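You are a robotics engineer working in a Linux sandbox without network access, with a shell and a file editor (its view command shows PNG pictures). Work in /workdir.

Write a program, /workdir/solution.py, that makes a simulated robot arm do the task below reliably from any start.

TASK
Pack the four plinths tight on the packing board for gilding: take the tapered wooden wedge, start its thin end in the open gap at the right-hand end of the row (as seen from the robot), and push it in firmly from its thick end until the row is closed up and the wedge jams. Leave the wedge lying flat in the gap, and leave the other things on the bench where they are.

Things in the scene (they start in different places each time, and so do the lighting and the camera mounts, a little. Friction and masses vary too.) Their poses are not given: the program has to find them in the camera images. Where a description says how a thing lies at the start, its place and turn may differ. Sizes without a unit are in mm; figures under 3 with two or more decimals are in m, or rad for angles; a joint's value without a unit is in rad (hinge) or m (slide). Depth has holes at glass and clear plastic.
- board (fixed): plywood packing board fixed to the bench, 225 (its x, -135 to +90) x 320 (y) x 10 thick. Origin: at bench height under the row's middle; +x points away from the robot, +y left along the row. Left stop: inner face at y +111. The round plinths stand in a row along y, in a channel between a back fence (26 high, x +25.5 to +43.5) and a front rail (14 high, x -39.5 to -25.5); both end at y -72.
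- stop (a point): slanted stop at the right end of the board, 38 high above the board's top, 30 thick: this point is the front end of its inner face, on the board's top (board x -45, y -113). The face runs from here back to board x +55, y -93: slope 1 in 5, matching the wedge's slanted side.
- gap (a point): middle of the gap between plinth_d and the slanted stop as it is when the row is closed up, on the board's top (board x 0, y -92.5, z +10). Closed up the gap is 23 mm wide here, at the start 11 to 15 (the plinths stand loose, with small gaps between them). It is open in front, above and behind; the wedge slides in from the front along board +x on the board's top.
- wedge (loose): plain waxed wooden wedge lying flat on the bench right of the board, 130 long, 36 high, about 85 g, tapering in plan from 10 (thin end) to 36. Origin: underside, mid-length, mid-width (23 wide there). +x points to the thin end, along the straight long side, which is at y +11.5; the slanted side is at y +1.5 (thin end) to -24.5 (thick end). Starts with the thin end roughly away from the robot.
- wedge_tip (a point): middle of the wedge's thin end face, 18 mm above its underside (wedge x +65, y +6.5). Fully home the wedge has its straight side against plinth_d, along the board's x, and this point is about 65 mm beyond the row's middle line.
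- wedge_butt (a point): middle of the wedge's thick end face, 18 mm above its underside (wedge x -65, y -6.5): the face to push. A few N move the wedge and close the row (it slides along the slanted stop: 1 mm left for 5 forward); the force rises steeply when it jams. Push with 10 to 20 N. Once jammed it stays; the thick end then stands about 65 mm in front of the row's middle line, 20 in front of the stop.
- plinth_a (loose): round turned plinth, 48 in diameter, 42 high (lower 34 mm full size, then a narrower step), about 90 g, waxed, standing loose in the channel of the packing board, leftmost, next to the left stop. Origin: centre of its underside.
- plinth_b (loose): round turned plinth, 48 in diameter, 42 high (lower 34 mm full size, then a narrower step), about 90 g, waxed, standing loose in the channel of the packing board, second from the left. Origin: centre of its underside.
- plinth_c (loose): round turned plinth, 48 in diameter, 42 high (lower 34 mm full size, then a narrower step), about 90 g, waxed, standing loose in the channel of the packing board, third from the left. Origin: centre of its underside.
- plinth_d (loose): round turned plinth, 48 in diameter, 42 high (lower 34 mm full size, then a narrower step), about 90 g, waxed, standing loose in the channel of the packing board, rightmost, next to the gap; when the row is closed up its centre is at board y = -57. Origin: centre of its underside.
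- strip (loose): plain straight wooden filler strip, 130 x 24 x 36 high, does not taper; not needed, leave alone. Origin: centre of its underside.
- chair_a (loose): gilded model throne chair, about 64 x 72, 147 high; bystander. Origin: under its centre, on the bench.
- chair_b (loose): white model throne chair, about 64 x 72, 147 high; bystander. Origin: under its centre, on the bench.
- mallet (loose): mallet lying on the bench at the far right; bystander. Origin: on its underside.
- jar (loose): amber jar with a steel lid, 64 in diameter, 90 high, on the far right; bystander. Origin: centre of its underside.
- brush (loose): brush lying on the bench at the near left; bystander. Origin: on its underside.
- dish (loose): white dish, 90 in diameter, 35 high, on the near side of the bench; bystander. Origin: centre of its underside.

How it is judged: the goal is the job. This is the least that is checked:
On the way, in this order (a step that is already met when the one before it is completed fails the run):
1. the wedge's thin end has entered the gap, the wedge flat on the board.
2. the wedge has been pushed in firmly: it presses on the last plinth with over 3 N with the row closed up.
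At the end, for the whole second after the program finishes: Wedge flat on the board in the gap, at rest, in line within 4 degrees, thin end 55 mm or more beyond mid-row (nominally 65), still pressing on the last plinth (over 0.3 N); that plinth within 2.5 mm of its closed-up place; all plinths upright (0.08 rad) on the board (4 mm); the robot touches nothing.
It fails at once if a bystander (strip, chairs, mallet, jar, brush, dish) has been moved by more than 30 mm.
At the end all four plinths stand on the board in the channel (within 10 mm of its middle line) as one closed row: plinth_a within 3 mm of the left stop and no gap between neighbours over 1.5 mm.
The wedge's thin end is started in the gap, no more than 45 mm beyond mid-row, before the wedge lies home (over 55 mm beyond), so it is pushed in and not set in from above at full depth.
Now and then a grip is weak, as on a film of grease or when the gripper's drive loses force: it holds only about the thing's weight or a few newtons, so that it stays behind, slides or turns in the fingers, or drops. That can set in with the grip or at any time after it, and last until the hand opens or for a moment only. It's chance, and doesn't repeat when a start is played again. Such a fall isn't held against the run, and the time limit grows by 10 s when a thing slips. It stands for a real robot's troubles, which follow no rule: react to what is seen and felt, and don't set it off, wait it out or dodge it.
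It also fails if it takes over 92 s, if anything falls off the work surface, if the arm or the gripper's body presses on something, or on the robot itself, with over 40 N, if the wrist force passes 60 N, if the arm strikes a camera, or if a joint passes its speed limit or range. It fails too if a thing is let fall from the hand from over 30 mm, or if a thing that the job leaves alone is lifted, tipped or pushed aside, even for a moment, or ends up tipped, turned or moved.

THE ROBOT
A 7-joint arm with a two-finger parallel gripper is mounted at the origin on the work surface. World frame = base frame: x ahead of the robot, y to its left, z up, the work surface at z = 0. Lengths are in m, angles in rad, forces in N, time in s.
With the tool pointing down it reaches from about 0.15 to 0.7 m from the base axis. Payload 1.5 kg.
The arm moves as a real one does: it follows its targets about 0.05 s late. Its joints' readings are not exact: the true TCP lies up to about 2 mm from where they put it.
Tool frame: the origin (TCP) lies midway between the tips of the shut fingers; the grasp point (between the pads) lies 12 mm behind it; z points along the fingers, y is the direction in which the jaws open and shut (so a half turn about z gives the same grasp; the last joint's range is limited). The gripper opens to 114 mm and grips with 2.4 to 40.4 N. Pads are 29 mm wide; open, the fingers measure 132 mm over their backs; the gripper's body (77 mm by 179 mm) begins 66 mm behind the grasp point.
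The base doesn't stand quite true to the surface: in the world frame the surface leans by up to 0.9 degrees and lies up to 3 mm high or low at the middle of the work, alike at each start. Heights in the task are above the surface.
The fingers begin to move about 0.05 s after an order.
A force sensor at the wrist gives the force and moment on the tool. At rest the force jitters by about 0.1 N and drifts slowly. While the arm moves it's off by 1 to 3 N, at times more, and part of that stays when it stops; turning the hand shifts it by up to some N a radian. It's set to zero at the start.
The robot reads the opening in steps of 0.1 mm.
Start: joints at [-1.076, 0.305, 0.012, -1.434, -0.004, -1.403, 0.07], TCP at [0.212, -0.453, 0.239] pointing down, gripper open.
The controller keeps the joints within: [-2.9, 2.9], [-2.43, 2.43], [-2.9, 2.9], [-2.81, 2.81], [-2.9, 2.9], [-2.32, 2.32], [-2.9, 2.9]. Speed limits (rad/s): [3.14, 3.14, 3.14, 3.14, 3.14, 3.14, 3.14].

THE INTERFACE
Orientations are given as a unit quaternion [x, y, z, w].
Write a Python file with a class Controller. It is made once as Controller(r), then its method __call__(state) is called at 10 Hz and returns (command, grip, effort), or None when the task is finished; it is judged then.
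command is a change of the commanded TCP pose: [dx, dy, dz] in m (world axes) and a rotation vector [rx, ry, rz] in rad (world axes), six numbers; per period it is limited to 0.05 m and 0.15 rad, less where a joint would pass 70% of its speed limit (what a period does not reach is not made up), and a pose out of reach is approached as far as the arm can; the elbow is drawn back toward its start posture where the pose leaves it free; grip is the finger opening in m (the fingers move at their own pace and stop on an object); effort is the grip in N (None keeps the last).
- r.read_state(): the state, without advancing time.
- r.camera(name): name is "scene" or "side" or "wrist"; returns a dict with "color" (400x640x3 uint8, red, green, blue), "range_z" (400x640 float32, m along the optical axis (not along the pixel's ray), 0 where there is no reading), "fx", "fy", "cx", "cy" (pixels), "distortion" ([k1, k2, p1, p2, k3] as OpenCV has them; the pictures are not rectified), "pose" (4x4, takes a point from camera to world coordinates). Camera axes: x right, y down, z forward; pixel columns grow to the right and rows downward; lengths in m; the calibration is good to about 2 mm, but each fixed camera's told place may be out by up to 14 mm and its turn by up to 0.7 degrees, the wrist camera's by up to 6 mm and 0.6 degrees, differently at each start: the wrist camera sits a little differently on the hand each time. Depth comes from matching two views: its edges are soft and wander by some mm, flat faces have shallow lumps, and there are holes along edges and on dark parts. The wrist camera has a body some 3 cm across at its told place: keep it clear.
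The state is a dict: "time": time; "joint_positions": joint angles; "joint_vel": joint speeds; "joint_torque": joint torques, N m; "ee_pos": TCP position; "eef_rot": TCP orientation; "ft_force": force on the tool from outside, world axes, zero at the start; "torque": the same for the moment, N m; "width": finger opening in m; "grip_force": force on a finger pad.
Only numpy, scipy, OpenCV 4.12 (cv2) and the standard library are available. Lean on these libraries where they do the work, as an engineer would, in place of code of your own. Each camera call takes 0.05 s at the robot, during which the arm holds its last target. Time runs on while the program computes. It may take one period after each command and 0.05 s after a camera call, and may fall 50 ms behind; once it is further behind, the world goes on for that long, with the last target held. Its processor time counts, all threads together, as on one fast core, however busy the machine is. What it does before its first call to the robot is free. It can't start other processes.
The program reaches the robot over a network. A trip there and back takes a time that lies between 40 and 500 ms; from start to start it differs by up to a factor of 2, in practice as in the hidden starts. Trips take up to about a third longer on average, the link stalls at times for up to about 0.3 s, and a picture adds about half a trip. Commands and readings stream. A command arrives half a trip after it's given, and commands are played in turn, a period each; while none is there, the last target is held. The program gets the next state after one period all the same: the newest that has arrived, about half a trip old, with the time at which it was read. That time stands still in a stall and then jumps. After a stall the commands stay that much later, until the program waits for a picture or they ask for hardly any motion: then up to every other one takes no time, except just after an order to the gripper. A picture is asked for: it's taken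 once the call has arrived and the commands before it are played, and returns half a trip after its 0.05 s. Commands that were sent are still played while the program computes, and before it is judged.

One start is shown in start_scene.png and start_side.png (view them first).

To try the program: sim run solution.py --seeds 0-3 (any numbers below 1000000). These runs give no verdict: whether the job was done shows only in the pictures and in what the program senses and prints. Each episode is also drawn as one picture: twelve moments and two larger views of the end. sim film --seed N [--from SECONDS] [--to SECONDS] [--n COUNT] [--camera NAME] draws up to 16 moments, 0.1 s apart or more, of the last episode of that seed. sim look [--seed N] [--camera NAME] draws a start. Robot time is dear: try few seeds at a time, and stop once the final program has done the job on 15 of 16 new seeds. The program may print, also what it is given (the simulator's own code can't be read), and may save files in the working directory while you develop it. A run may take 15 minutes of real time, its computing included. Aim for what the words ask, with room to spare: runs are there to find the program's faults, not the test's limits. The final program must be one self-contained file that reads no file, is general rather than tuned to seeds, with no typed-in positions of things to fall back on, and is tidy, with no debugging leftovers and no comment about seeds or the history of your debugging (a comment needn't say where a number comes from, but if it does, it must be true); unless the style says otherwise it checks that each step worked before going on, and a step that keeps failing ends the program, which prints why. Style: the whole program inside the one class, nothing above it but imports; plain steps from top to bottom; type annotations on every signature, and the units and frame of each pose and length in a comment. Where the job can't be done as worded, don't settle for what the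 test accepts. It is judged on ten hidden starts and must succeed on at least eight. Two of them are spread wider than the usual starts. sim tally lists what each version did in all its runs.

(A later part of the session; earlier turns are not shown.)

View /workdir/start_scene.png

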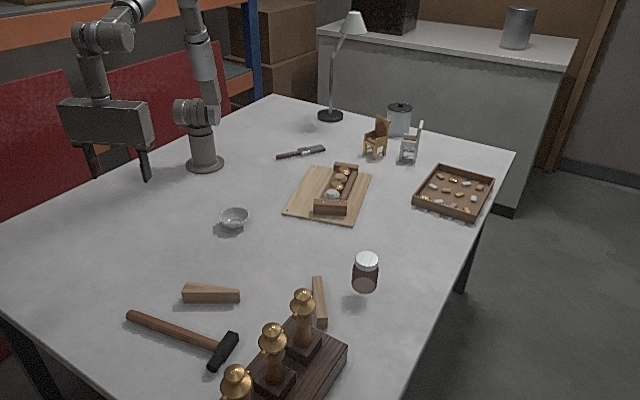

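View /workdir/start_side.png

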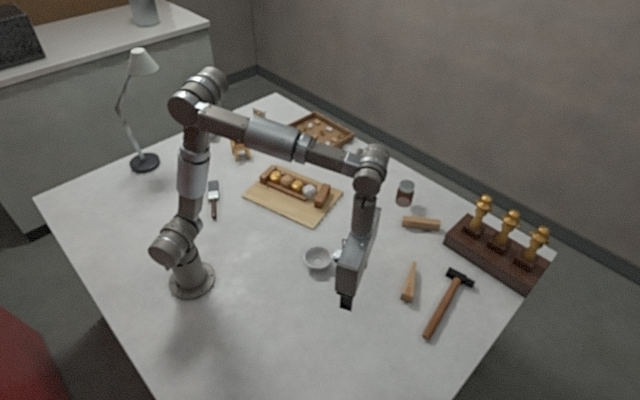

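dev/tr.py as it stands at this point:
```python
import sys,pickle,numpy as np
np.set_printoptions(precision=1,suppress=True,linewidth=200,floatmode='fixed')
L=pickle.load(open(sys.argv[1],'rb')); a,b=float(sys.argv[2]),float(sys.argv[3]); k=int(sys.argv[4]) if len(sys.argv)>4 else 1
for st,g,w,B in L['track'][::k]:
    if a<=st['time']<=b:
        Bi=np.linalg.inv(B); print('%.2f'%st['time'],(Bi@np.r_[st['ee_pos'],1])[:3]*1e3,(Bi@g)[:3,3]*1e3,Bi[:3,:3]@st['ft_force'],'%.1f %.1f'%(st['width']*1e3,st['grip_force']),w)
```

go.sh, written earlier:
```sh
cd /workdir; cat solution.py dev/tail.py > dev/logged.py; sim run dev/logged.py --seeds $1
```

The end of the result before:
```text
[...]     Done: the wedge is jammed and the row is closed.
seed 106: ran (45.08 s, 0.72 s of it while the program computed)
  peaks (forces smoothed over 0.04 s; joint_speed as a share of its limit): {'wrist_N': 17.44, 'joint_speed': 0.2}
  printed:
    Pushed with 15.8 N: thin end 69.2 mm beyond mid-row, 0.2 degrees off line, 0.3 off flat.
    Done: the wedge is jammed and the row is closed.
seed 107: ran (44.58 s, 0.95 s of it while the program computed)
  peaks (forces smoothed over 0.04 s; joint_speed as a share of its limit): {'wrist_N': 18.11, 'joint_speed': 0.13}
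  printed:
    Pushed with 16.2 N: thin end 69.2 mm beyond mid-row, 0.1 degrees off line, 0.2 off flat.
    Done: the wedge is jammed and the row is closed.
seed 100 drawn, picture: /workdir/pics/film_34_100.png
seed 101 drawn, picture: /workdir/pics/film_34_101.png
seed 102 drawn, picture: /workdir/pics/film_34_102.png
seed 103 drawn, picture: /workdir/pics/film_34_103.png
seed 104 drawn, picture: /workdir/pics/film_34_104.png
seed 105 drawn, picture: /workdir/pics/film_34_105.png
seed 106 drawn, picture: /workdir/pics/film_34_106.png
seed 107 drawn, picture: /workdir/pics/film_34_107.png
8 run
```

```bash
cd /workdir; sim film --seed 102 --from 20 --to 27 --n 12 --camera wrist; sim run solution.py --seeds 108-115
```

View /workdir/pics/film_34_102.png

```text
picture: /workdir/pics/part_1_102.png
seed 108: ran (45.31 s, 0.9 s of it while the program computed)
  peaks (forces smoothed over 0.04 s; joint_speed as a share of its limit): {'wrist_N': 18.52, 'joint_speed': 0.24}
  printed:
    Pushed with 16.4 N: thin end 69.0 mm beyond mid-row, 0.3 degrees off line, 0.1 off flat.
    Done: the wedge is jammed and the row is closed.
seed 109: ran (43.48 s, 0.78 s of it while the program computed)
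  peaks (forces smoothed over 0.04 s; joint_speed as a share of its limit): {'wrist_N': 18.25, 'joint_speed': 0.26}
  printed:
    Pushed with 16.4 N: thin end 69.3 mm beyond mid-row, 0.0 degrees off line, 0.2 off flat.
    Done: the wedge is jammed and the row is closed.
seed 110: ran (41.14 s, 0.97 s of it while the program computed)
  peaks (forces smoothed over 0.04 s; joint_speed as a share of its limit): {'wrist_N': 19.36, 'joint_speed': 0.2}
  printed:
    Pushed with 16.4 N: thin end 68.2 mm beyond mid-row, 0.1 degrees off line, 0.1 off flat.
    Done: the wedge is jammed and the row is closed.
seed 111: ran (40.88 s, 0.84 s of it while the program computed)
  peaks (forces smoothed over 0.04 s; joint_speed as a share of its limit): {'wrist_N': 18.09, 'joint_speed': 0.18}
  printed:
    Pushed with 15.7 N: thin end 68.2 mm beyond mid-row, -0.0 degrees off line, 0.2 off flat.
    Done: the wedge is jammed and the row is closed.
seed 112: ran (43.93 s, 0.82 s of it while the program computed)
  peaks (forces smoothed over 0.04 s; joint_speed as a share of its limit): {'wrist_N': 17.4, 'joint_speed': 0.15}
  printed:
    Pushed with 15.5 N: thin end 69.9 mm beyond mid-row, 0.4 degrees off line, 0.6 off flat.
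    Done: the wedge is jammed and the row is closed.
seed 113: ran (60.67 s, 1.32 s of it while the program computed)
  peaks (forces smoothed over 0.04 s; joint_speed as a share of its limit): {'wrist_N': 18.8, 'joint_speed': 0.22}
  printed:
    At 23.0 s the wedge slipped or met something on its way into the gap.
    Pushed with 16.5 N: thin end 68.9 mm beyond mid-row, 0.4 degrees off line, 0.3 off flat.
    Done: the wedge is jammed and the row is closed.
seed 114: ran (42.26 s, 0.88 s of it while the program computed)
  peaks (forces smoothed over 0.04 s; joint_speed as a share of its limit): {'wrist_N': 17.79, 'joint_speed': 0.26}
  printed:
    Pushed with 15.7 N: thin end 69.0 mm beyond mid-row, 0.4 degrees off line, 0.2 off flat.
    Done: the wedge is jammed and the row is closed.
seed 115: ran (42.72 s, 0.82 s of it while the program computed)
  peaks (forces smoothed over 0.04 s; joint_speed as a share of its limit): {'wrist_N': 16.73, 'joint_speed': 0.19}
  printed:
    Pushed with 15.2 N: thin end 69.0 mm beyond mid-row, 0.1 degrees off line, 0.3 off flat.
    Done: the wedge is jammed and the row is closed.
seed 108 drawn, picture: /workdir/pics/film_42_108.png
seed 109 drawn, picture: /workdir/pics/film_42_109.png
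seed 110 drawn, picture: /workdir/pics/film_42_110.png
seed 111 drawn, picture: /workdir/pics/film_42_111.png
seed 112 drawn, picture: /workdir/pics/film_42_112.png
seed 113 drawn, picture: /workdir/pics/film_42_113.png
seed 114 drawn, picture: /workdir/pics/film_42_114.png
seed 115 drawn, picture: /workdir/pics/film_42_115.png
8 run
```

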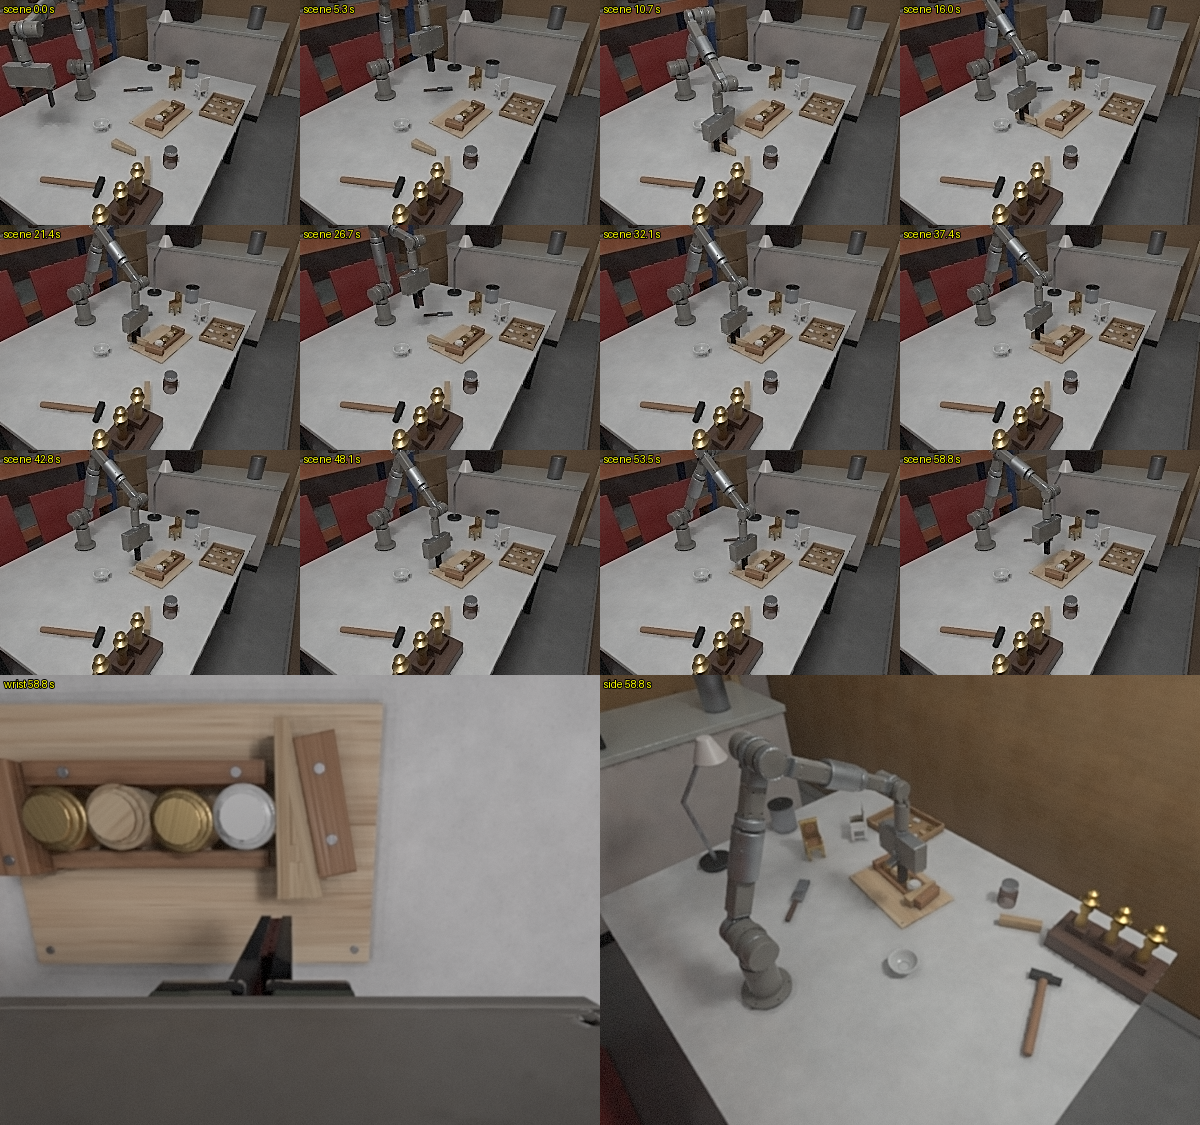

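```bash
cd /workdir; sim film --seed 113 --from 19.5 --to 22.8 --n 12 --camera wrist; sim film --seed 102 --from 19.2 --to 22.5 --n 12 --camera wrist; ls pics | grep part; python3 - <<'E'
import cv2,glob,numpy as np
fs=sorted(glob.glob('pics/film_34_1*.png')+glob.glob('pics/film_42_1*.png'),key=lambda f:f[-7:])
t=[];e=[]
for f in fs:
    im=cv2.imread(f); a=im[0:225,0:300]; b=im[450:675,900:1200]
    d=np.clip(cv2.absdiff(cv2.GaussianBlur(a,(3,3),0),cv2.GaussianBlur(b,(3,3),0)).astype(int)*4+b//4,0,255).astype(np.uint8)
    t.append(cv2.resize(d[50:,20:280],None,fx=1.8,fy=1.8)); w=im[675:1000,0:468].copy(); cv2.putText(w,f[-7:-4],(400,30),0,.8,(0,0,255),2); e.append(w)
g=lambda t:np.vstack([np.hstack(t[i:i+4]) for i in range(0,16,4)])
cv2.imwrite('dev/a.png',g(t)); cv2.imwrite('dev/b.png',g(e))
p=sorted(glob.glob('pics/part_*_113.png'))[-1],sorted(glob.glob('pics/part_*_102.png'))[-1]
cv2.imwrite('dev/c.png',np.vstack([cv2.imread(x) for x in p]))
E
sim tally | tail -20
```

View /workdir/dev/c.png

View /workdir/dev/a.png

View /workdir/dev/b.png

```text
picture: /workdir/pics/part_2_113.png
picture: /workdir/pics/part_3_102.png
part_0_4.png
part_1_102.png
part_2_113.png
part_3_102.png
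versions 1-1: 6 runs
version 2, dev/grab2.py: 3 runs, on seeds 0-2; peak wrist force 2 N, highest fall 0 mm, largest shift of a thing to be left alone 0 mm
version 3, dev/logged.py: 2 runs, on seeds 0-1; peak wrist force 15 N, highest fall 0 mm, largest shift of a thing to be left alone 0 mm
version 4, dev/logged.py: 4 runs, on seeds 0-3; peak wrist force 19 N, highest fall 0 mm, largest shift of a thing to be left alone 6 mm
version 5, dev/logged.py: 4 runs, on seeds 3-6; peak wrist force 19 N, highest fall 0 mm, largest shift of a thing to be left alone 0 mm
version 6, dev/inj_4.py: 1 runs, on seeds 4; peak wrist force 27 N, highest fall 10 mm, largest shift of a thing to be left alone 0 mm
version 7, dev/inj_6.py: 1 runs, on seeds 6; peak wrist force 4 N, highest fall 18 mm, largest shift of a thing to be left alone 0 mm
version 8, dev/inj_0.py: 1 runs, on seeds 0; peak wrist force 18 N, highest fall 23 mm, largest shift of a thing to be left alone 0 mm
version 9, dev/inj_1.py: 1 runs, on seeds 1; peak wrist force 18 N, highest fall 0 mm, largest shift of a thing to be left alone 0 mm
version 10, dev/inj_4.py: 1 runs, on seeds 4; peak wrist force 18 N, highest fall 23 mm, largest shift of a thing to be left alone 0 mm
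version 11, dev/inj_6.py: 1 runs, on seeds 6; peak wrist force 18 N, highest fall 16 mm, largest shift of a thing to be left alone 0 mm
version 12, dev/inj_7.py: 1 runs, on seeds 7; peak wrist force 18 N, highest fall 23 mm, largest shift of a thing to be left alone 0 mm
version 13, solution.py as it stands: 16 runs, on seeds 100-115; peak wrist force 19 N, highest fall 0 mm, largest shift of a thing to be left alone 0 mm
```

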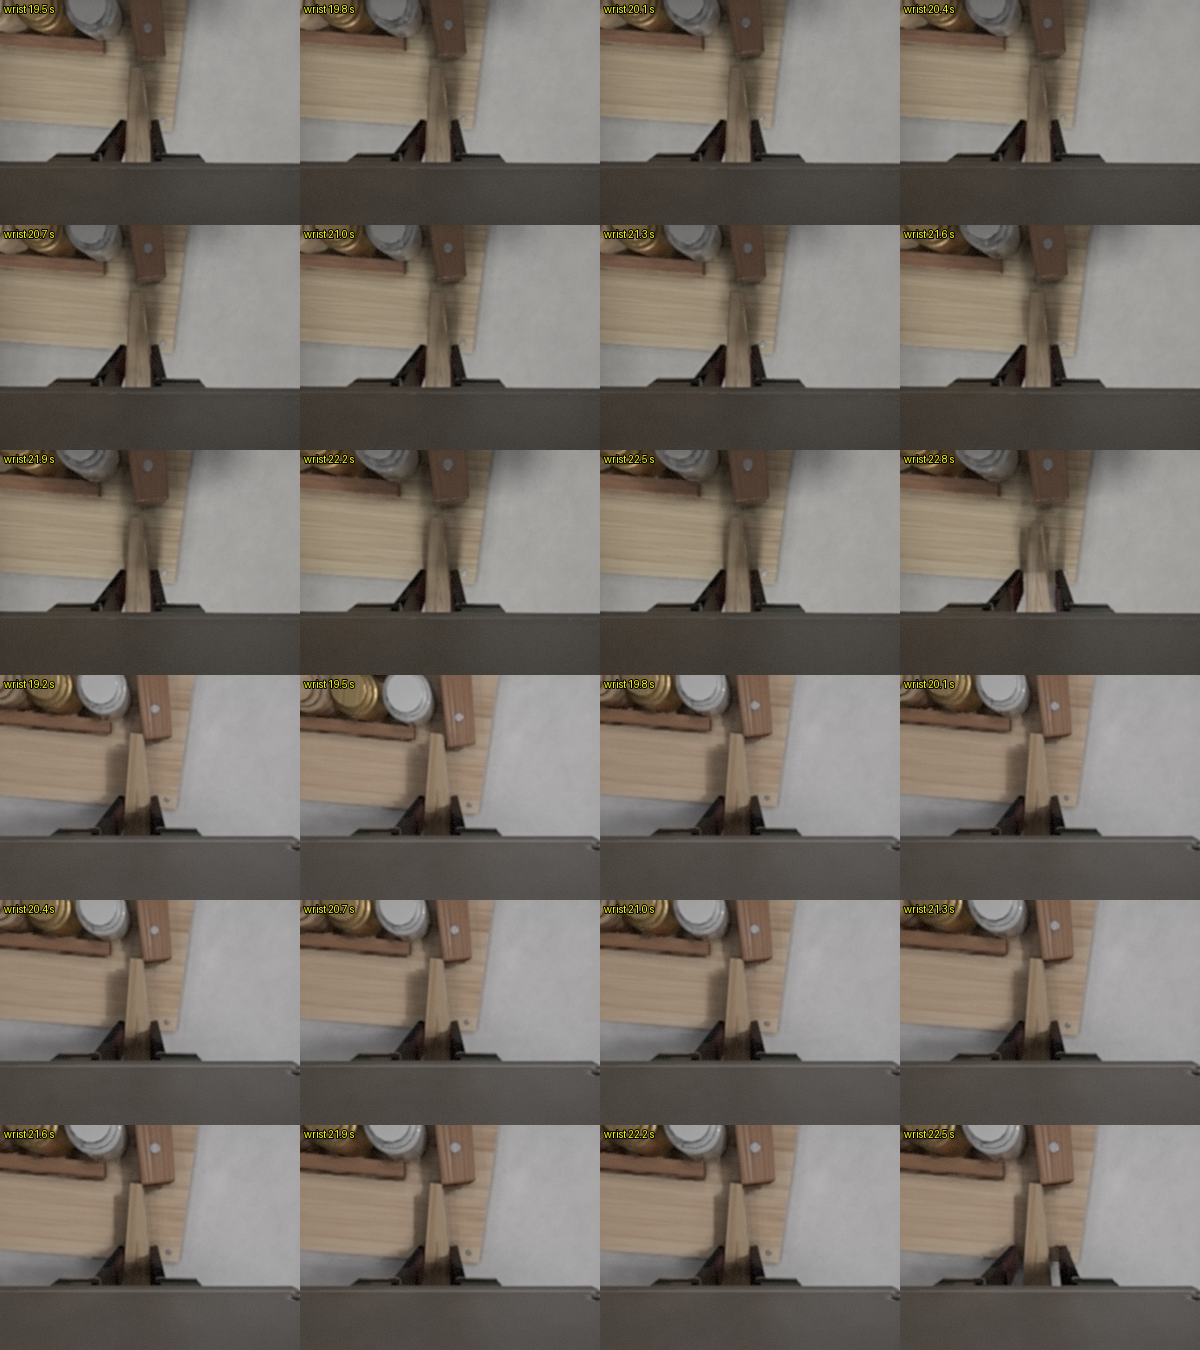

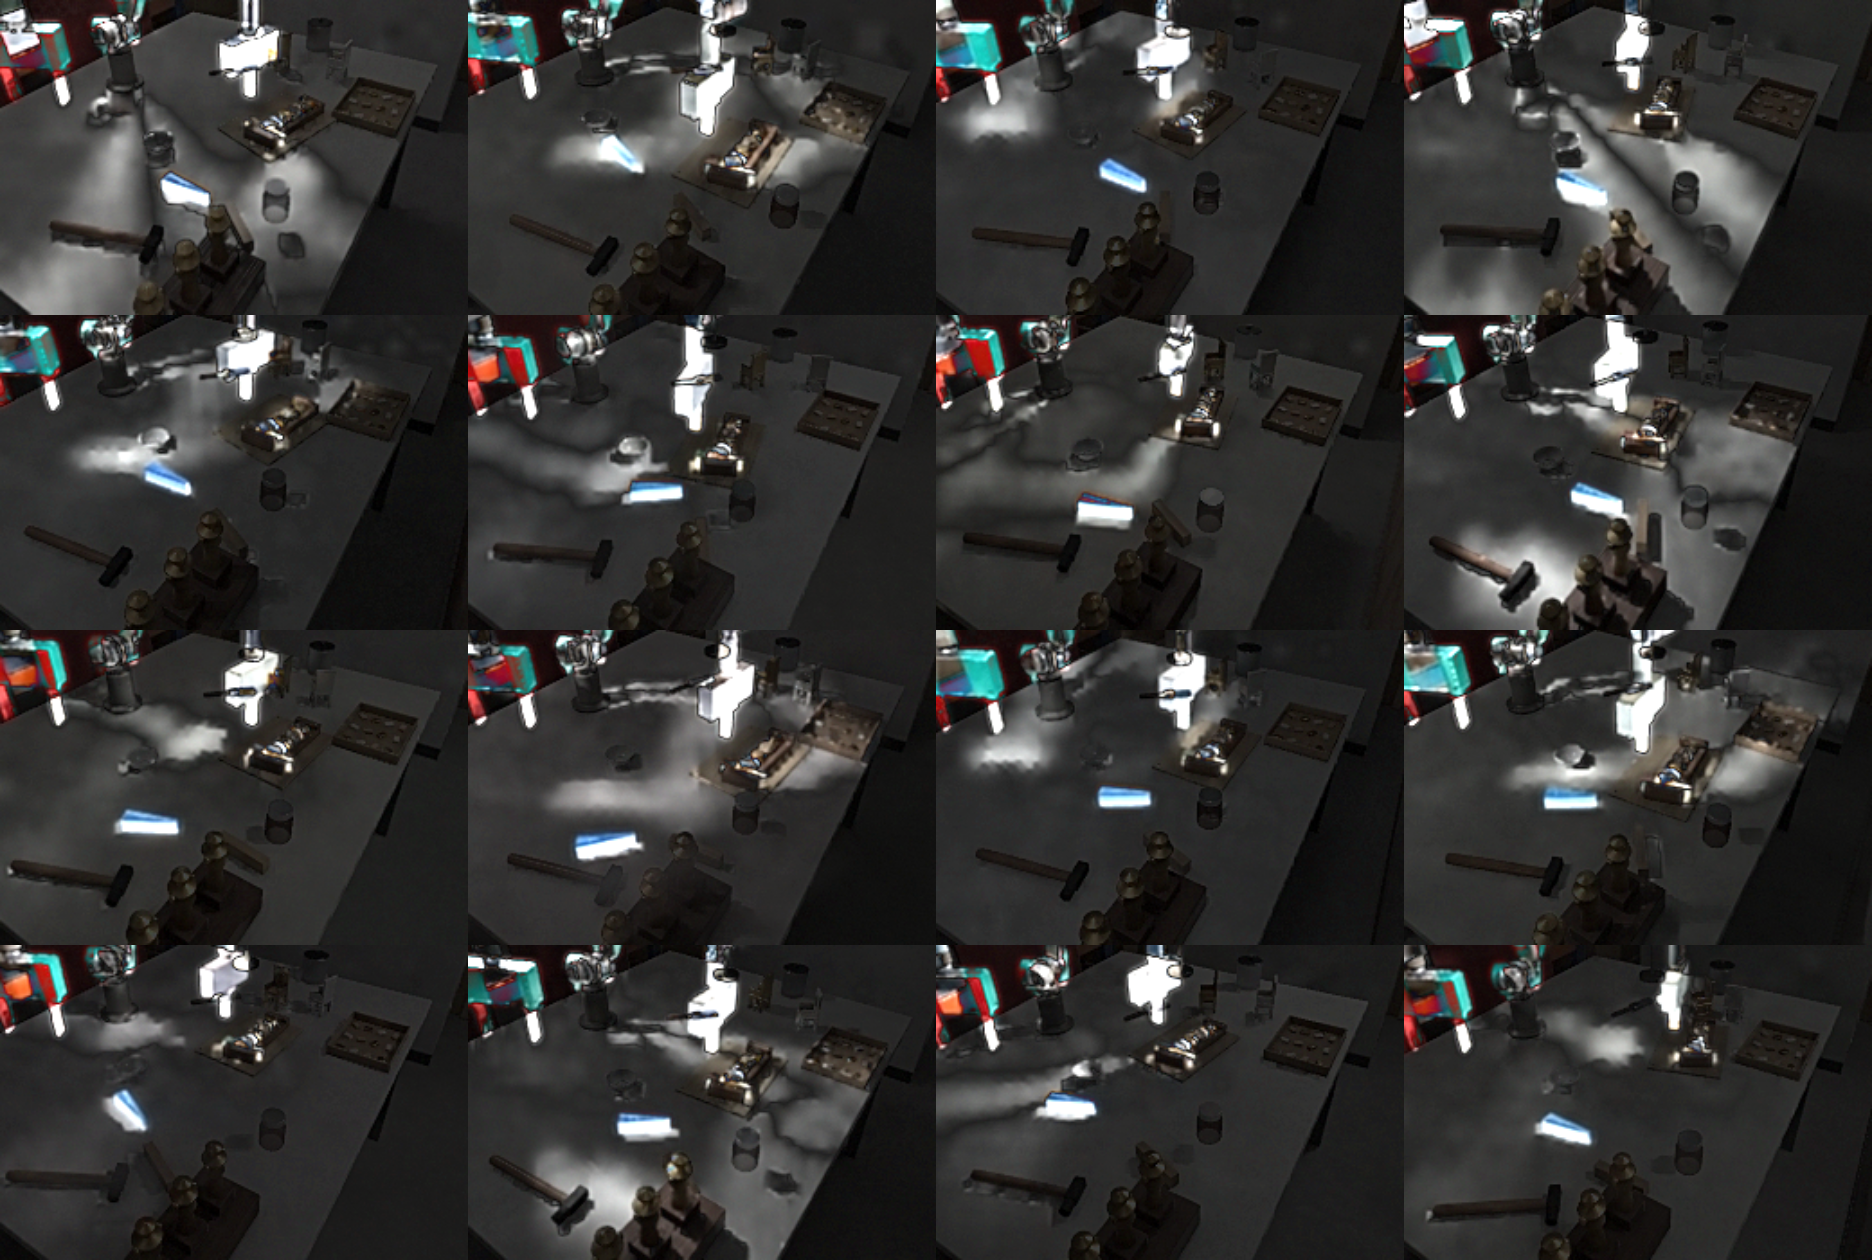

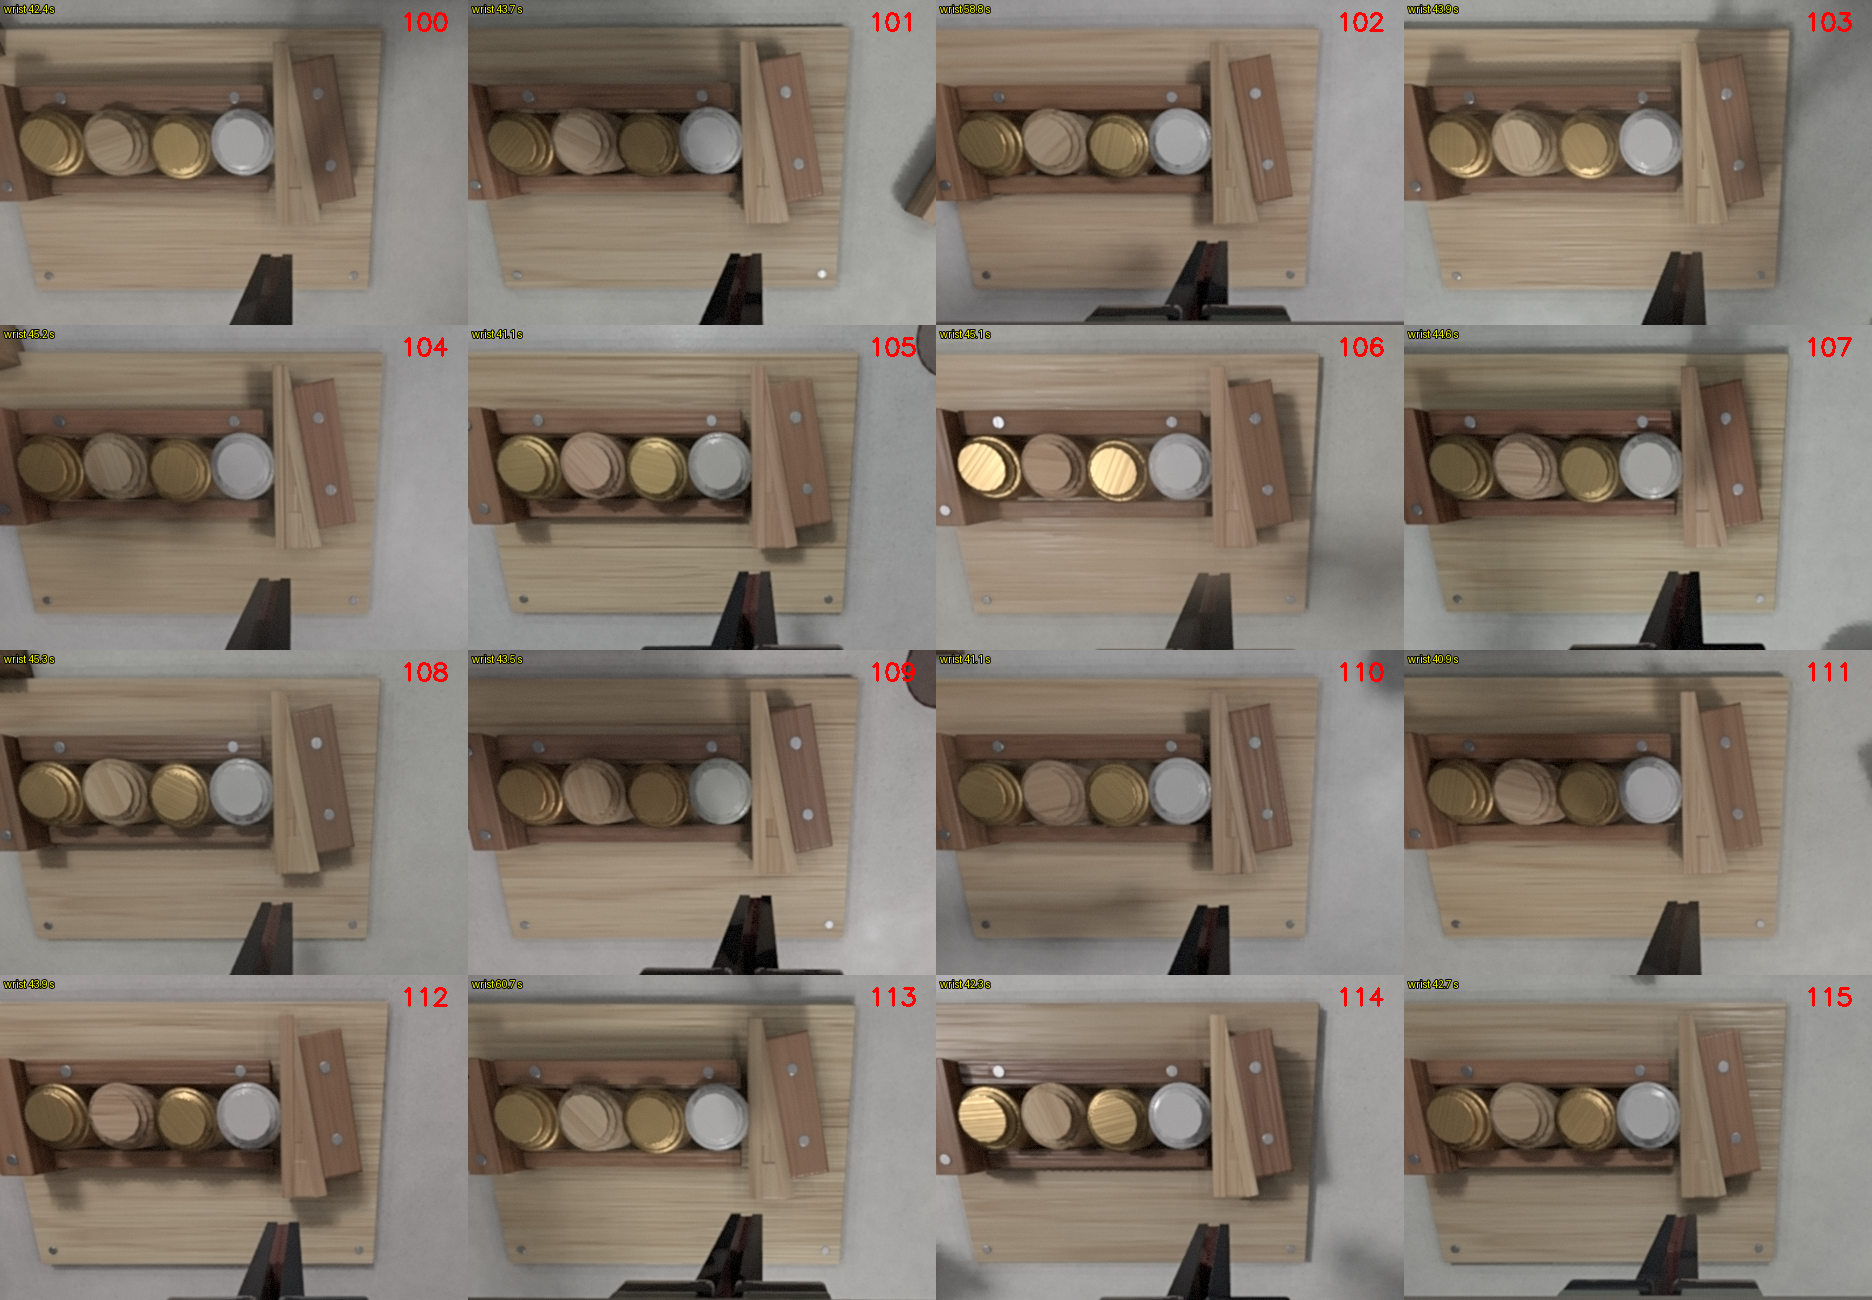

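```bash
cd /workdir; bash dev/go.sh 102 > dev/o1.txt & bash dev/go.sh 113 > dev/o2.txt; wait; cat dev/o1.txt dev/o2.txt | cut -c1-160; for o in 1 2; do python3 dev/tr.py $(grep -o '/workdir/dev/r_.*pkl' dev/o$o.txt) 16.5 21.5; echo; done
```

```text
seed 102: ran (40.89 s, 0.77 s of it while the program computed)
  peaks (forces smoothed over 0.04 s; joint_speed as a share of its limit): {'wrist_N': 17.62, 'joint_speed': 0.13}
  printed:
    4.8 board [578.4, 44.6, -7.3, -6.9, 0.3, -0.4] cov 0.84 was [-11.7, 1.7, 17.0, 0.9]
    4.8 wedge [1.0, -339.8, -0.2, -0.4, -0.1, 2.0] guess [1.0, -344.7, -0.0, -3.1, -0.0, -0.0] cov 0.91 w 0.5
    8.0 wedge [-1.6, -341.6, -1.0, -0.7, 0.1, -0.6] guess [1.0, -339.8, -0.2, -0.4, -0.1, 2.0] cov 0.97 w 48.0
    route [[-1.6, -341.6, 34.0, -0.7], [-123.0, -190.0, 34.0, -0.0], [-123.0, -115.1, 34.0, -0.0]]
    13.2 wedge [-0.5, -341.6, 33.8, -0.2, -0.2, 0.7] guess [-1.6, -342.0, 34.1, -0.8, 0.0, -0.0] cov 0.56 w 28.7
    18.0 board [579.4, 45.8, -7.9, -7.0, 0.3, -0.4] cov 0.35 was [-0.8, -1.3, 0.6, 0.1]
    18.0 wedge [-123.6, -117.2, 34.8, 0.5, 0.0, -0.2] guess [-123.8, -116.8, 34.7, 0.1, 0.0, -0.0] cov 0.56 w 28.7
    25.9 wedge [-53.1, -100.8, 10.0, -0.5, 0.0, 0.4] guess [-52.6, -101.4, 10.5, -0.0, 0.1, 0.0] cov 0.88 w 0.5
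    39.1 board [578.8, 45.4, -7.3, -6.7, 0.3, -0.4] cov 0.81 was [0.5, 0.4, -0.6, -0.2]
    39.1 wedge [3.4, -92.1, 10.0, 0.1, 0.1, 0.2] guess [0.0, -92.5, 10.0, 0.0, -0.0, 0.0] cov 0.65 w 0.5
    Pushed with 15.3 N: thin end 68.4 mm beyond mid-row, 0.1 degrees off line, 0.2 off flat.
    Done: the wedge is jammed and the row is closed.
    /workdir/dev/r_1799219182674.pkl
seed 102 drawn, picture: /workdir/pics/film_44_102.png
1 run
seed 113: ran (61.32 s, 1.48 s of it while the program computed)
  peaks (forces smoothed over 0.04 s; joint_speed as a share of its limit): {'wrist_N': 19.02, 'joint_speed': 0.26}
  printed:
    4.9 board [604.6, 14.1, -2.4, 3.7, 0.3, -0.7] cov 0.88 was [-16.4, 10.9, -0.9, 2.3]
    4.9 wedge [-118.7, -334.7, -0.1, 26.0, -0.3, 1.6] guess [-117.5, -337.9, -0.0, 26.3, 0.0, 0.0] cov 0.99 w 0.5
    8.4 wedge [-115.8, -331.1, -1.8, 25.9, 0.3, 0.2] guess [-118.7, -334.7, -0.1, 26.0, -0.3, 1.6] cov 0.99 w 48.0
    route [[-115.8, -331.1, 34.0, 25.9], [-123.0, -115.1, 34.0, 0.0]]
    13.9 wedge [-114.7, -331.6, 34.6, 26.3, -0.2, -0.4] guess [-117.0, -332.8, 34.3, 25.7, -0.0, -0.1] cov 0.56 w 28.3
    17.7 board [605.3, 16.9, -2.5, 3.5, 0.4, -0.7] cov 0.35 was [-0.9, -2.8, -0.0, 0.1]
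    17.7 wedge [-124.8, -120.3, 34.3, 0.1, -0.1, -0.2] guess [-124.5, -120.1, 34.2, -0.1, -0.1, -0.1] cov 0.56 w 28.3
    At 22.9 s the wedge slipped or met something on its way into the gap.
    26.6 wedge [-124.5, -121.5, 11.9, -0.6, 10.0, 1.5] guess [-126.9, -122.2, 0.1, 1.5, -0.1, 0.0] cov 0.97 w 0.5
    29.6 wedge [-123.4, -120.4, 12.6, -0.9, 10.3, 0.7] guess [-124.5, -121.5, 11.9, -0.6, 10.0, 1.5] cov 0.96 w 48.0
    route [[-123.4, -120.4, 34.0, -0.9], [-123.0, -115.1, 34.0, -0.0]]
    35.2 wedge [-124.7, -122.1, 32.9, 1.2, -0.3, -0.2] guess [-124.5, -122.6, 33.2, -1.2, -0.1, -0.0] cov 0.55 w 27.6
    36.8 board [604.8, 16.7, -2.4, 3.7, 0.4, -0.7] cov 0.35 was [0.6, 0.2, -0.0, -0.1]
    36.8 wedge [-122.0, -112.7, 34.8, -0.1, 0.2, -0.2] guess [-122.2, -112.6, 34.8, 0.1, 0.1, 0.0] cov 0.56 w 27.6
    45.0 wedge [-58.3, -100.5, 10.2, 0.3, 0.0, 0.1] guess [-58.0, -100.7, 10.1, 0.2, 0.1, -0.0] cov 0.90 w 0.5
    59.3 board [604.8, 16.2, -2.0, 3.8, 0.4, -0.7] cov 0.81 was [0.0, 0.5, -0.5, -0.2]
    59.3 wedge [3.8, -92.6, 10.0, -0.1, -0.0, 0.4] guess [0.0, -92.5, 10.0, 0.0, -0.0, 0.0] cov 0.64 w 0.5
    Pushed with 16.8 N: thin end 68.8 mm beyond mid-row, -0.1 degrees off line, 0.4 off flat.
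    Done: the wedge is jammed and the row is closed.
    /workdir/dev/r_1799219205996.pkl
seed 113 drawn, picture: /workdir/pics/film_43_113.png
1 run
16.52 [-142.2 -127.5   52.2] [-142.2 -116.8   52.2] [-0.2  0.4 -1.0] 28.7 9.9 carry/check_load/look/settle
16.62 [-141.9 -119.8   52.2] [-142.2 -116.8   52.2] [ 0.2  0.6 -0.9] 28.7 9.9 carry/check_load/look/settle
16.73 [-141.8 -116.4   52.2] [-142.2 -116.8   52.2] [ 0.1  0.6 -0.9] 28.7 9.9 carry/check_load/look/settle
16.82 [-141.8 -115.5   52.2] [-142.2 -116.8   52.2] [ 0.3  0.2 -1.5] 28.7 9.9 carry/check_load/look/settle
16.93 [-142.0 -116.1   52.3] [-142.2 -116.8   52.2] [ 0.3  0.4 -1.5] 28.7 9.9 carry/check_load/look/settle
17.02 [-142.3 -117.1   52.3] [-142.2 -116.8   52.2] [ 0.1  0.1 -1.7] 28.7 9.9 carry/check_load/look/settle
17.12 [-142.5 -118.1   52.4] [-142.2 -116.8   52.2] [ 0.2  0.2 -1.4] 28.7 9.9 carry/check_load/look/settle
17.23 [-142.8 -118.6   52.4] [-142.2 -116.8   52.2] [ 0.1  0.3 -1.2] 28.7 9.9 carry/check_load/look/settle
17.33 [-142.9 -117.8   52.4] [-142.2 -116.8   52.2] [ 0.4  0.2 -1.2] 28.7 9.9 carry/check_load/look/settle
17.42 [-143.0 -117.5   52.5] [-142.2 -116.8   52.2] [ 0.3  0.3 -1.4] 28.7 9.9 carry/check_load/look/settle
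17.52 [-143.2 -117.2   52.6] [-142.2 -116.8   52.2] [ 0.1  0.4 -1.4] 28.7 9.9 carry/check_load/look/settle
17.63 [-143.3 -118.5   53.3] [-142.1 -118.1   52.7] [ 0.3  0.3 -1.2] 28.7 9.9 start_in_gap/move
18.17 [-142.9 -118.3   52.7] [-140.1 -117.6   52.7] [ 0.2  0.2 -1.1] 28.7 9.9 start_in_gap/move
18.24 [-142.9 -118.3   52.7] [-136.9 -116.8   52.7] [ 0.1  0.2 -1.2] 28.7 9.9 start_in_gap/move
18.37 [-142.5 -118.3   52.7] [-132.7 -115.8   52.7] [-0.1  0.1 -0.9] 28.7 9.9 start_in_gap/move
18.46 [-141.8 -118.1   52.7] [-127.9 -114.6   52.7] [ 0.2 -0.1 -1.1] 28.7 9.9 start_in_gap/move
18.54 [-139.7 -117.6   52.7] [-122.6 -113.3   52.7] [ 0.0  0.1 -1.4] 28.7 9.9 start_in_gap/move
18.65 [-135.6 -116.9   52.7] [-117.4 -112.0   52.7] [-0.1  0.8 -0.8] 28.7 9.9 start_in_gap/move
18.75 [-131.1 -116.2   52.8] [-112.5 -110.8   52.7] [-0.1  0.5 -1.2] 28.7 9.9 start_in_gap/move
18.85 [-126.0 -115.4   52.8] [-108.3 -109.8   52.8] [-0.2  0.2 -0.4] 28.7 9.9 start_in_gap/move
18.94 [-121.1 -113.8   52.8] [-105.1 -109.0   52.8] [ 0.3 -0.0 -1.0] 28.7 9.9 start_in_gap/move
19.02 [-116.7 -112.4   52.8] [-103.1 -108.5   52.8] [ 0.2  0.5 -1.0] 28.7 9.9 start_in_gap/move
19.17 [-109.6 -110.5   52.7] [-102.4 -108.3   52.8] [ 0.0 -0.1 -1.5] 28.7 9.9 start_in_gap/move
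19.23 [-106.5 -109.7   52.7] [-102.4 -108.3   52.1] [ 0.5  0.5 -1.4] 28.7 9.9 start_in_gap/move
19.36 [-103.2 -108.8   52.8] [-102.4 -108.3   50.1] [ 0.2  0.1 -1.5] 28.7 9.9 start_in_gap/move
19.47 [-102.1 -108.4   52.8] [-102.4 -108.3   47.1] [ 0.4  0.4 -1.1] 28.7 9.9 start_in_gap/move
19.57 [-102.1 -108.1   52.4] [-102.4 -108.3   43.4] [ 0.6  0.6 -1.3] 28.7 9.9 start_in_gap/move
19.64 [-102.4 -108.0   51.8] [-102.4 -108.3   39.4] [ 0.2  0.6 -1.1] 28.7 9.9 start_in_gap/move
19.77 [-101.4 -107.6   49.5] [-102.4 -108.3   35.7] [-0.2  0.7 -1.4] 28.7 9.9 start_in_gap/move
19.86 [ -99.9 -107.2   46.7] [-102.4 -108.3   32.7] [ 0.7  0.7 -1.0] 28.7 9.9 start_in_gap/move
19.97 [-100.7 -107.4   42.1] [-102.4 -108.3   30.7] [ 0.0  0.9 -1.3] 28.7 9.9 start_in_gap/move
20.05 [-101.9 -107.9   38.6] [-102.4 -108.3   30.0] [ 0.4 -0.0 -1.5] 28.7 9.9 start_in_gap/move
20.16 [-102.3 -108.1   34.6] [-102.0 -108.2   30.0] [ 0.6 -0.1 -1.4] 28.7 9.9 start_in_gap/move
20.27 [-102.4 -108.3   31.7] [-100.7 -108.0   30.0] [ 0.2  0.3 -1.1] 28.7 9.9 start_in_gap/move
20.27 [-102.4 -108.3   31.7] [ -98.7 -107.6   30.0] [ 0.2  0.3 -1.1] 28.7 9.9 start_in_gap/move
20.46 [-102.3 -108.4   30.0] [ -96.1 -107.0   30.0] [ 0.3  0.3 -1.2] 28.7 9.9 start_in_gap/move
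20.56 [-102.5 -108.3   29.6] [ -93.0 -106.4   30.0] [ 0.1  0.2 -0.9] 28.7 9.9 start_in_gap/move
20.63 [-102.7 -108.3   29.0] [ -89.5 -105.7   30.0] [-0.1  0.2 -1.1] 28.7 9.9 start_in_gap/move
20.76 [-101.0 -108.1   29.1] [ -86.0 -105.0   30.0] [-0.0  0.8 -1.7] 28.7 9.9 start_in_gap/move
20.82 [ -97.9 -107.8   29.5] [ -82.6 -104.3   30.0] [-0.3  0.2 -1.3] 28.7 9.9 start_in_gap/move
20.97 [ -91.8 -107.2   29.9] [ -79.4 -103.7   30.0] [-0.1  0.1 -1.3] 28.7 9.9 start_in_gap/move
21.05 [ -89.0 -106.2   29.9] [ -76.8 -103.2   30.0] [ 0.1  0.2 -1.5] 28.7 9.9 start_in_gap/move
21.16 [ -85.2 -105.0   30.0] [ -74.8 -102.8   30.0] [ 0.2  0.9 -0.9] 28.7 9.9 start_in_gap/move
21.26 [ -81.9 -104.2   30.0] [ -73.5 -102.5   30.0] [ 0.0 -0.7 -1.4] 28.7 9.9 start_in_gap/move
21.33 [ -79.8 -103.5   30.0] [ -73.1 -102.4   30.0] [-0.1 -0.2 -1.6] 28.7 9.9 start_in_gap/move
21.46 [ -76.5 -102.7   30.0] [ -73.1 -102.4   30.0] [ 0.0  0.2 -1.3] 28.7 9.9 start_in_gap/put_down/settle

16.57 [-143.6 -123.2   52.2] [-143.7 -116.9   51.7] [-0.2  0.4 -1.0] 28.3 9.9 carry/check_load/look/settle
16.71 [-144.1 -119.5   51.9] [-143.7 -116.9   51.7] [ 0.0  0.1 -1.2] 28.3 9.9 carry/check_load/look/settle
16.80 [-144.4 -118.5   51.8] [-143.7 -116.9   51.7] [ 0.0  0.2 -1.5] 28.3 9.9 carry/check_load/look/settle
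16.90 [-144.7 -118.8   51.7] [-143.7 -116.9   51.7] [-0.1  0.1 -1.3] 28.3 9.9 carry/check_load/look/settle
16.99 [-144.8 -119.1   51.7] [-143.7 -116.9   51.7] [-0.2  0.4 -1.5] 28.3 9.9 carry/check_load/look/settle
17.11 [-144.9 -119.5   51.7] [-143.7 -116.9   51.7] [-0.2  0.3 -1.3] 28.3 9.9 carry/check_load/look/settle
17.20 [-145.5 -122.7   51.9] [-143.6 -119.9   51.9] [-0.4  0.4 -1.4] 28.3 9.9 start_in_gap/move
17.90 [-145.1 -121.9   51.9] [-141.9 -119.4   51.9] [-0.3  0.0 -1.4] 28.3 9.9 start_in_gap/move
17.98 [-145.1 -121.8   51.9] [-139.1 -118.6   51.9] [-0.3  0.1 -1.4] 28.3 9.9 start_in_gap/move
18.11 [-145.1 -121.8   51.9] [-135.4 -117.6   51.9] [-0.3  0.3 -1.4] 28.3 9.9 start_in_gap/move
18.18 [-145.0 -121.7   51.9] [-131.1 -116.4   51.9] [-0.2  0.1 -1.2] 28.3 9.9 start_in_gap/move
18.31 [-144.8 -120.9   51.9] [-126.3 -115.0   51.9] [-0.5  0.5 -1.2] 28.3 9.9 start_in_gap/move
18.37 [-143.6 -120.7   52.7] [-121.4 -113.6   51.9] [-1.2  0.4 -0.8] 28.3 9.9 start_in_gap/move
18.50 [-137.8 -120.1   53.4] [-116.6 -112.3   51.9] [-0.5  0.9 -0.9] 28.3 9.9 start_in_gap/move
18.58 [-134.4 -119.0   53.0] [-112.2 -111.1   51.9] [-0.8  0.3 -1.2] 28.3 9.9 start_in_gap/move
18.70 [-129.9 -117.3   52.5] [-108.5 -110.1   51.9] [-1.9 -0.0 -0.1] 28.3 9.8 start_in_gap/move
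18.80 [-129.9 -116.9   51.3] [-105.7 -109.3   51.9] [-6.9  0.1  0.4] 28.3 9.6 start_in_gap/move
18.91 [-128.5 -119.2   50.5] [-128.5 -119.2   50.5] [-8.9  0.3  0.2] 27.9 9.6 start_in_gap/move
19.01 [-124.4 -118.7   50.4] [-128.5 -119.2   50.5] [-8.6  0.6  0.6] 27.1 9.6 start_in_gap/put_down/settle
19.11 [-120.4 -117.4   50.3] [-128.5 -119.2   50.5] [-8.7 -0.3  0.3] 26.4 9.6 start_in_gap/put_down/settle
19.19 [-117.7 -116.6   50.2] [-128.5 -119.2   50.5] [-8.3  0.3  0.6] 25.9 9.5 start_in_gap/put_down/settle
19.30 [-116.6 -114.9   49.1] [-128.5 -119.2   50.5] [-0.2 -0.3 -1.4] 25.6 9.9 start_in_gap/put_down/settle
19.40 [-126.9 -117.0   48.9] [-128.5 -119.2   50.5] [-3.6  0.0 -2.4] 25.6 9.9 start_in_gap/put_down/settle
19.47 [-124.8 -120.7   49.0] [-128.5 -119.2   50.5] [ 0.9 -1.0 -1.8] 25.6 10.0 start_in_gap/put_down/settle
19.59 [-127.2 -119.6   49.6] [-128.5 -119.2   50.5] [-0.7  0.5 -1.5] 25.6 9.9 start_in_gap/put_down/settle
19.68 [-127.0 -119.7   49.9] [-128.5 -119.2   50.5] [-0.0  0.6 -1.2] 25.6 9.9 start_in_gap/put_down/settle
19.79 [-127.9 -120.5   50.3] [-128.5 -119.2   50.5] [-0.4  0.1 -1.3] 25.6 9.9 start_in_gap/put_down/settle
19.90 [-128.6 -121.3   50.5] [-128.5 -119.2   50.5] [-0.3  0.4 -1.6] 25.6 10.0 start_in_gap/put_down/settle
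20.00 [-129.2 -122.0   50.6] [-128.5 -119.2   50.5] [-0.3  0.6 -1.3] 25.6 10.0 start_in_gap/put_down/settle
20.09 [-129.4 -122.3   50.6] [-128.5 -119.2   50.5] [-0.3  0.4 -1.3] 25.6 9.9 start_in_gap/put_down/settle
20.20 [-129.3 -121.6   50.6] [-128.5 -119.2   50.5] [-0.3  0.2 -1.4] 25.6 10.0 start_in_gap/put_down/settle
20.31 [-129.3 -121.2   50.6] [-128.5 -119.2   50.5] [-0.3  0.2 -1.3] 25.6 10.0 start_in_gap/put_down/settle
20.39 [-129.3 -121.0   50.6] [-128.5 -119.2   50.2] [-0.4  0.3 -1.5] 25.6 10.0 start_in_gap/put_down/move
20.50 [-129.3 -120.9   50.5] [-128.5 -119.2   49.2] [-0.4  0.2 -1.5] 25.6 10.0 start_in_gap/put_down/move
20.60 [-129.3 -120.9   50.5] [-128.5 -119.2   47.7] [-0.1  0.2 -1.5] 25.6 10.0 start_in_gap/put_down/move
20.69 [-129.3 -120.8   50.5] [-128.5 -119.2   45.7] [-0.3  0.3 -1.5] 25.6 10.0 start_in_gap/put_down/move
20.79 [-129.3 -120.8   50.5] [-128.5 -119.1   43.3] [-0.3  0.3 -1.4] 25.6 10.0 start_in_gap/put_down/move
20.88 [-129.5 -120.8   50.3] [-128.5 -119.1   40.6] [-0.3  0.3 -1.5] 25.6 9.9 start_in_gap/put_down/move
20.98 [-129.2 -120.8   50.0] [-128.6 -119.1   37.9] [ 0.1  0.3 -1.4] 25.6 10.0 start_in_gap/put_down/move
21.11 [-128.7 -120.9   49.2] [-128.6 -119.0   35.3] [ 0.1  0.3 -1.3] 25.6 10.0 start_in_gap/put_down/move
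21.21 [-128.6 -120.9   47.1] [-128.6 -119.0   32.9] [ 0.0  0.6 -1.4] 25.6 10.0 start_in_gap/put_down/move
21.30 [-128.9 -120.8   44.1] [-128.6 -119.0   30.8] [-0.4  0.3 -1.2] 25.6 10.0 start_in_gap/put_down/move
21.40 [-129.1 -120.7   40.8] [-128.6 -118.9   29.3] [ 0.1  0.6 -0.9] 25.6 10.0 start_in_gap/put_down/move
```

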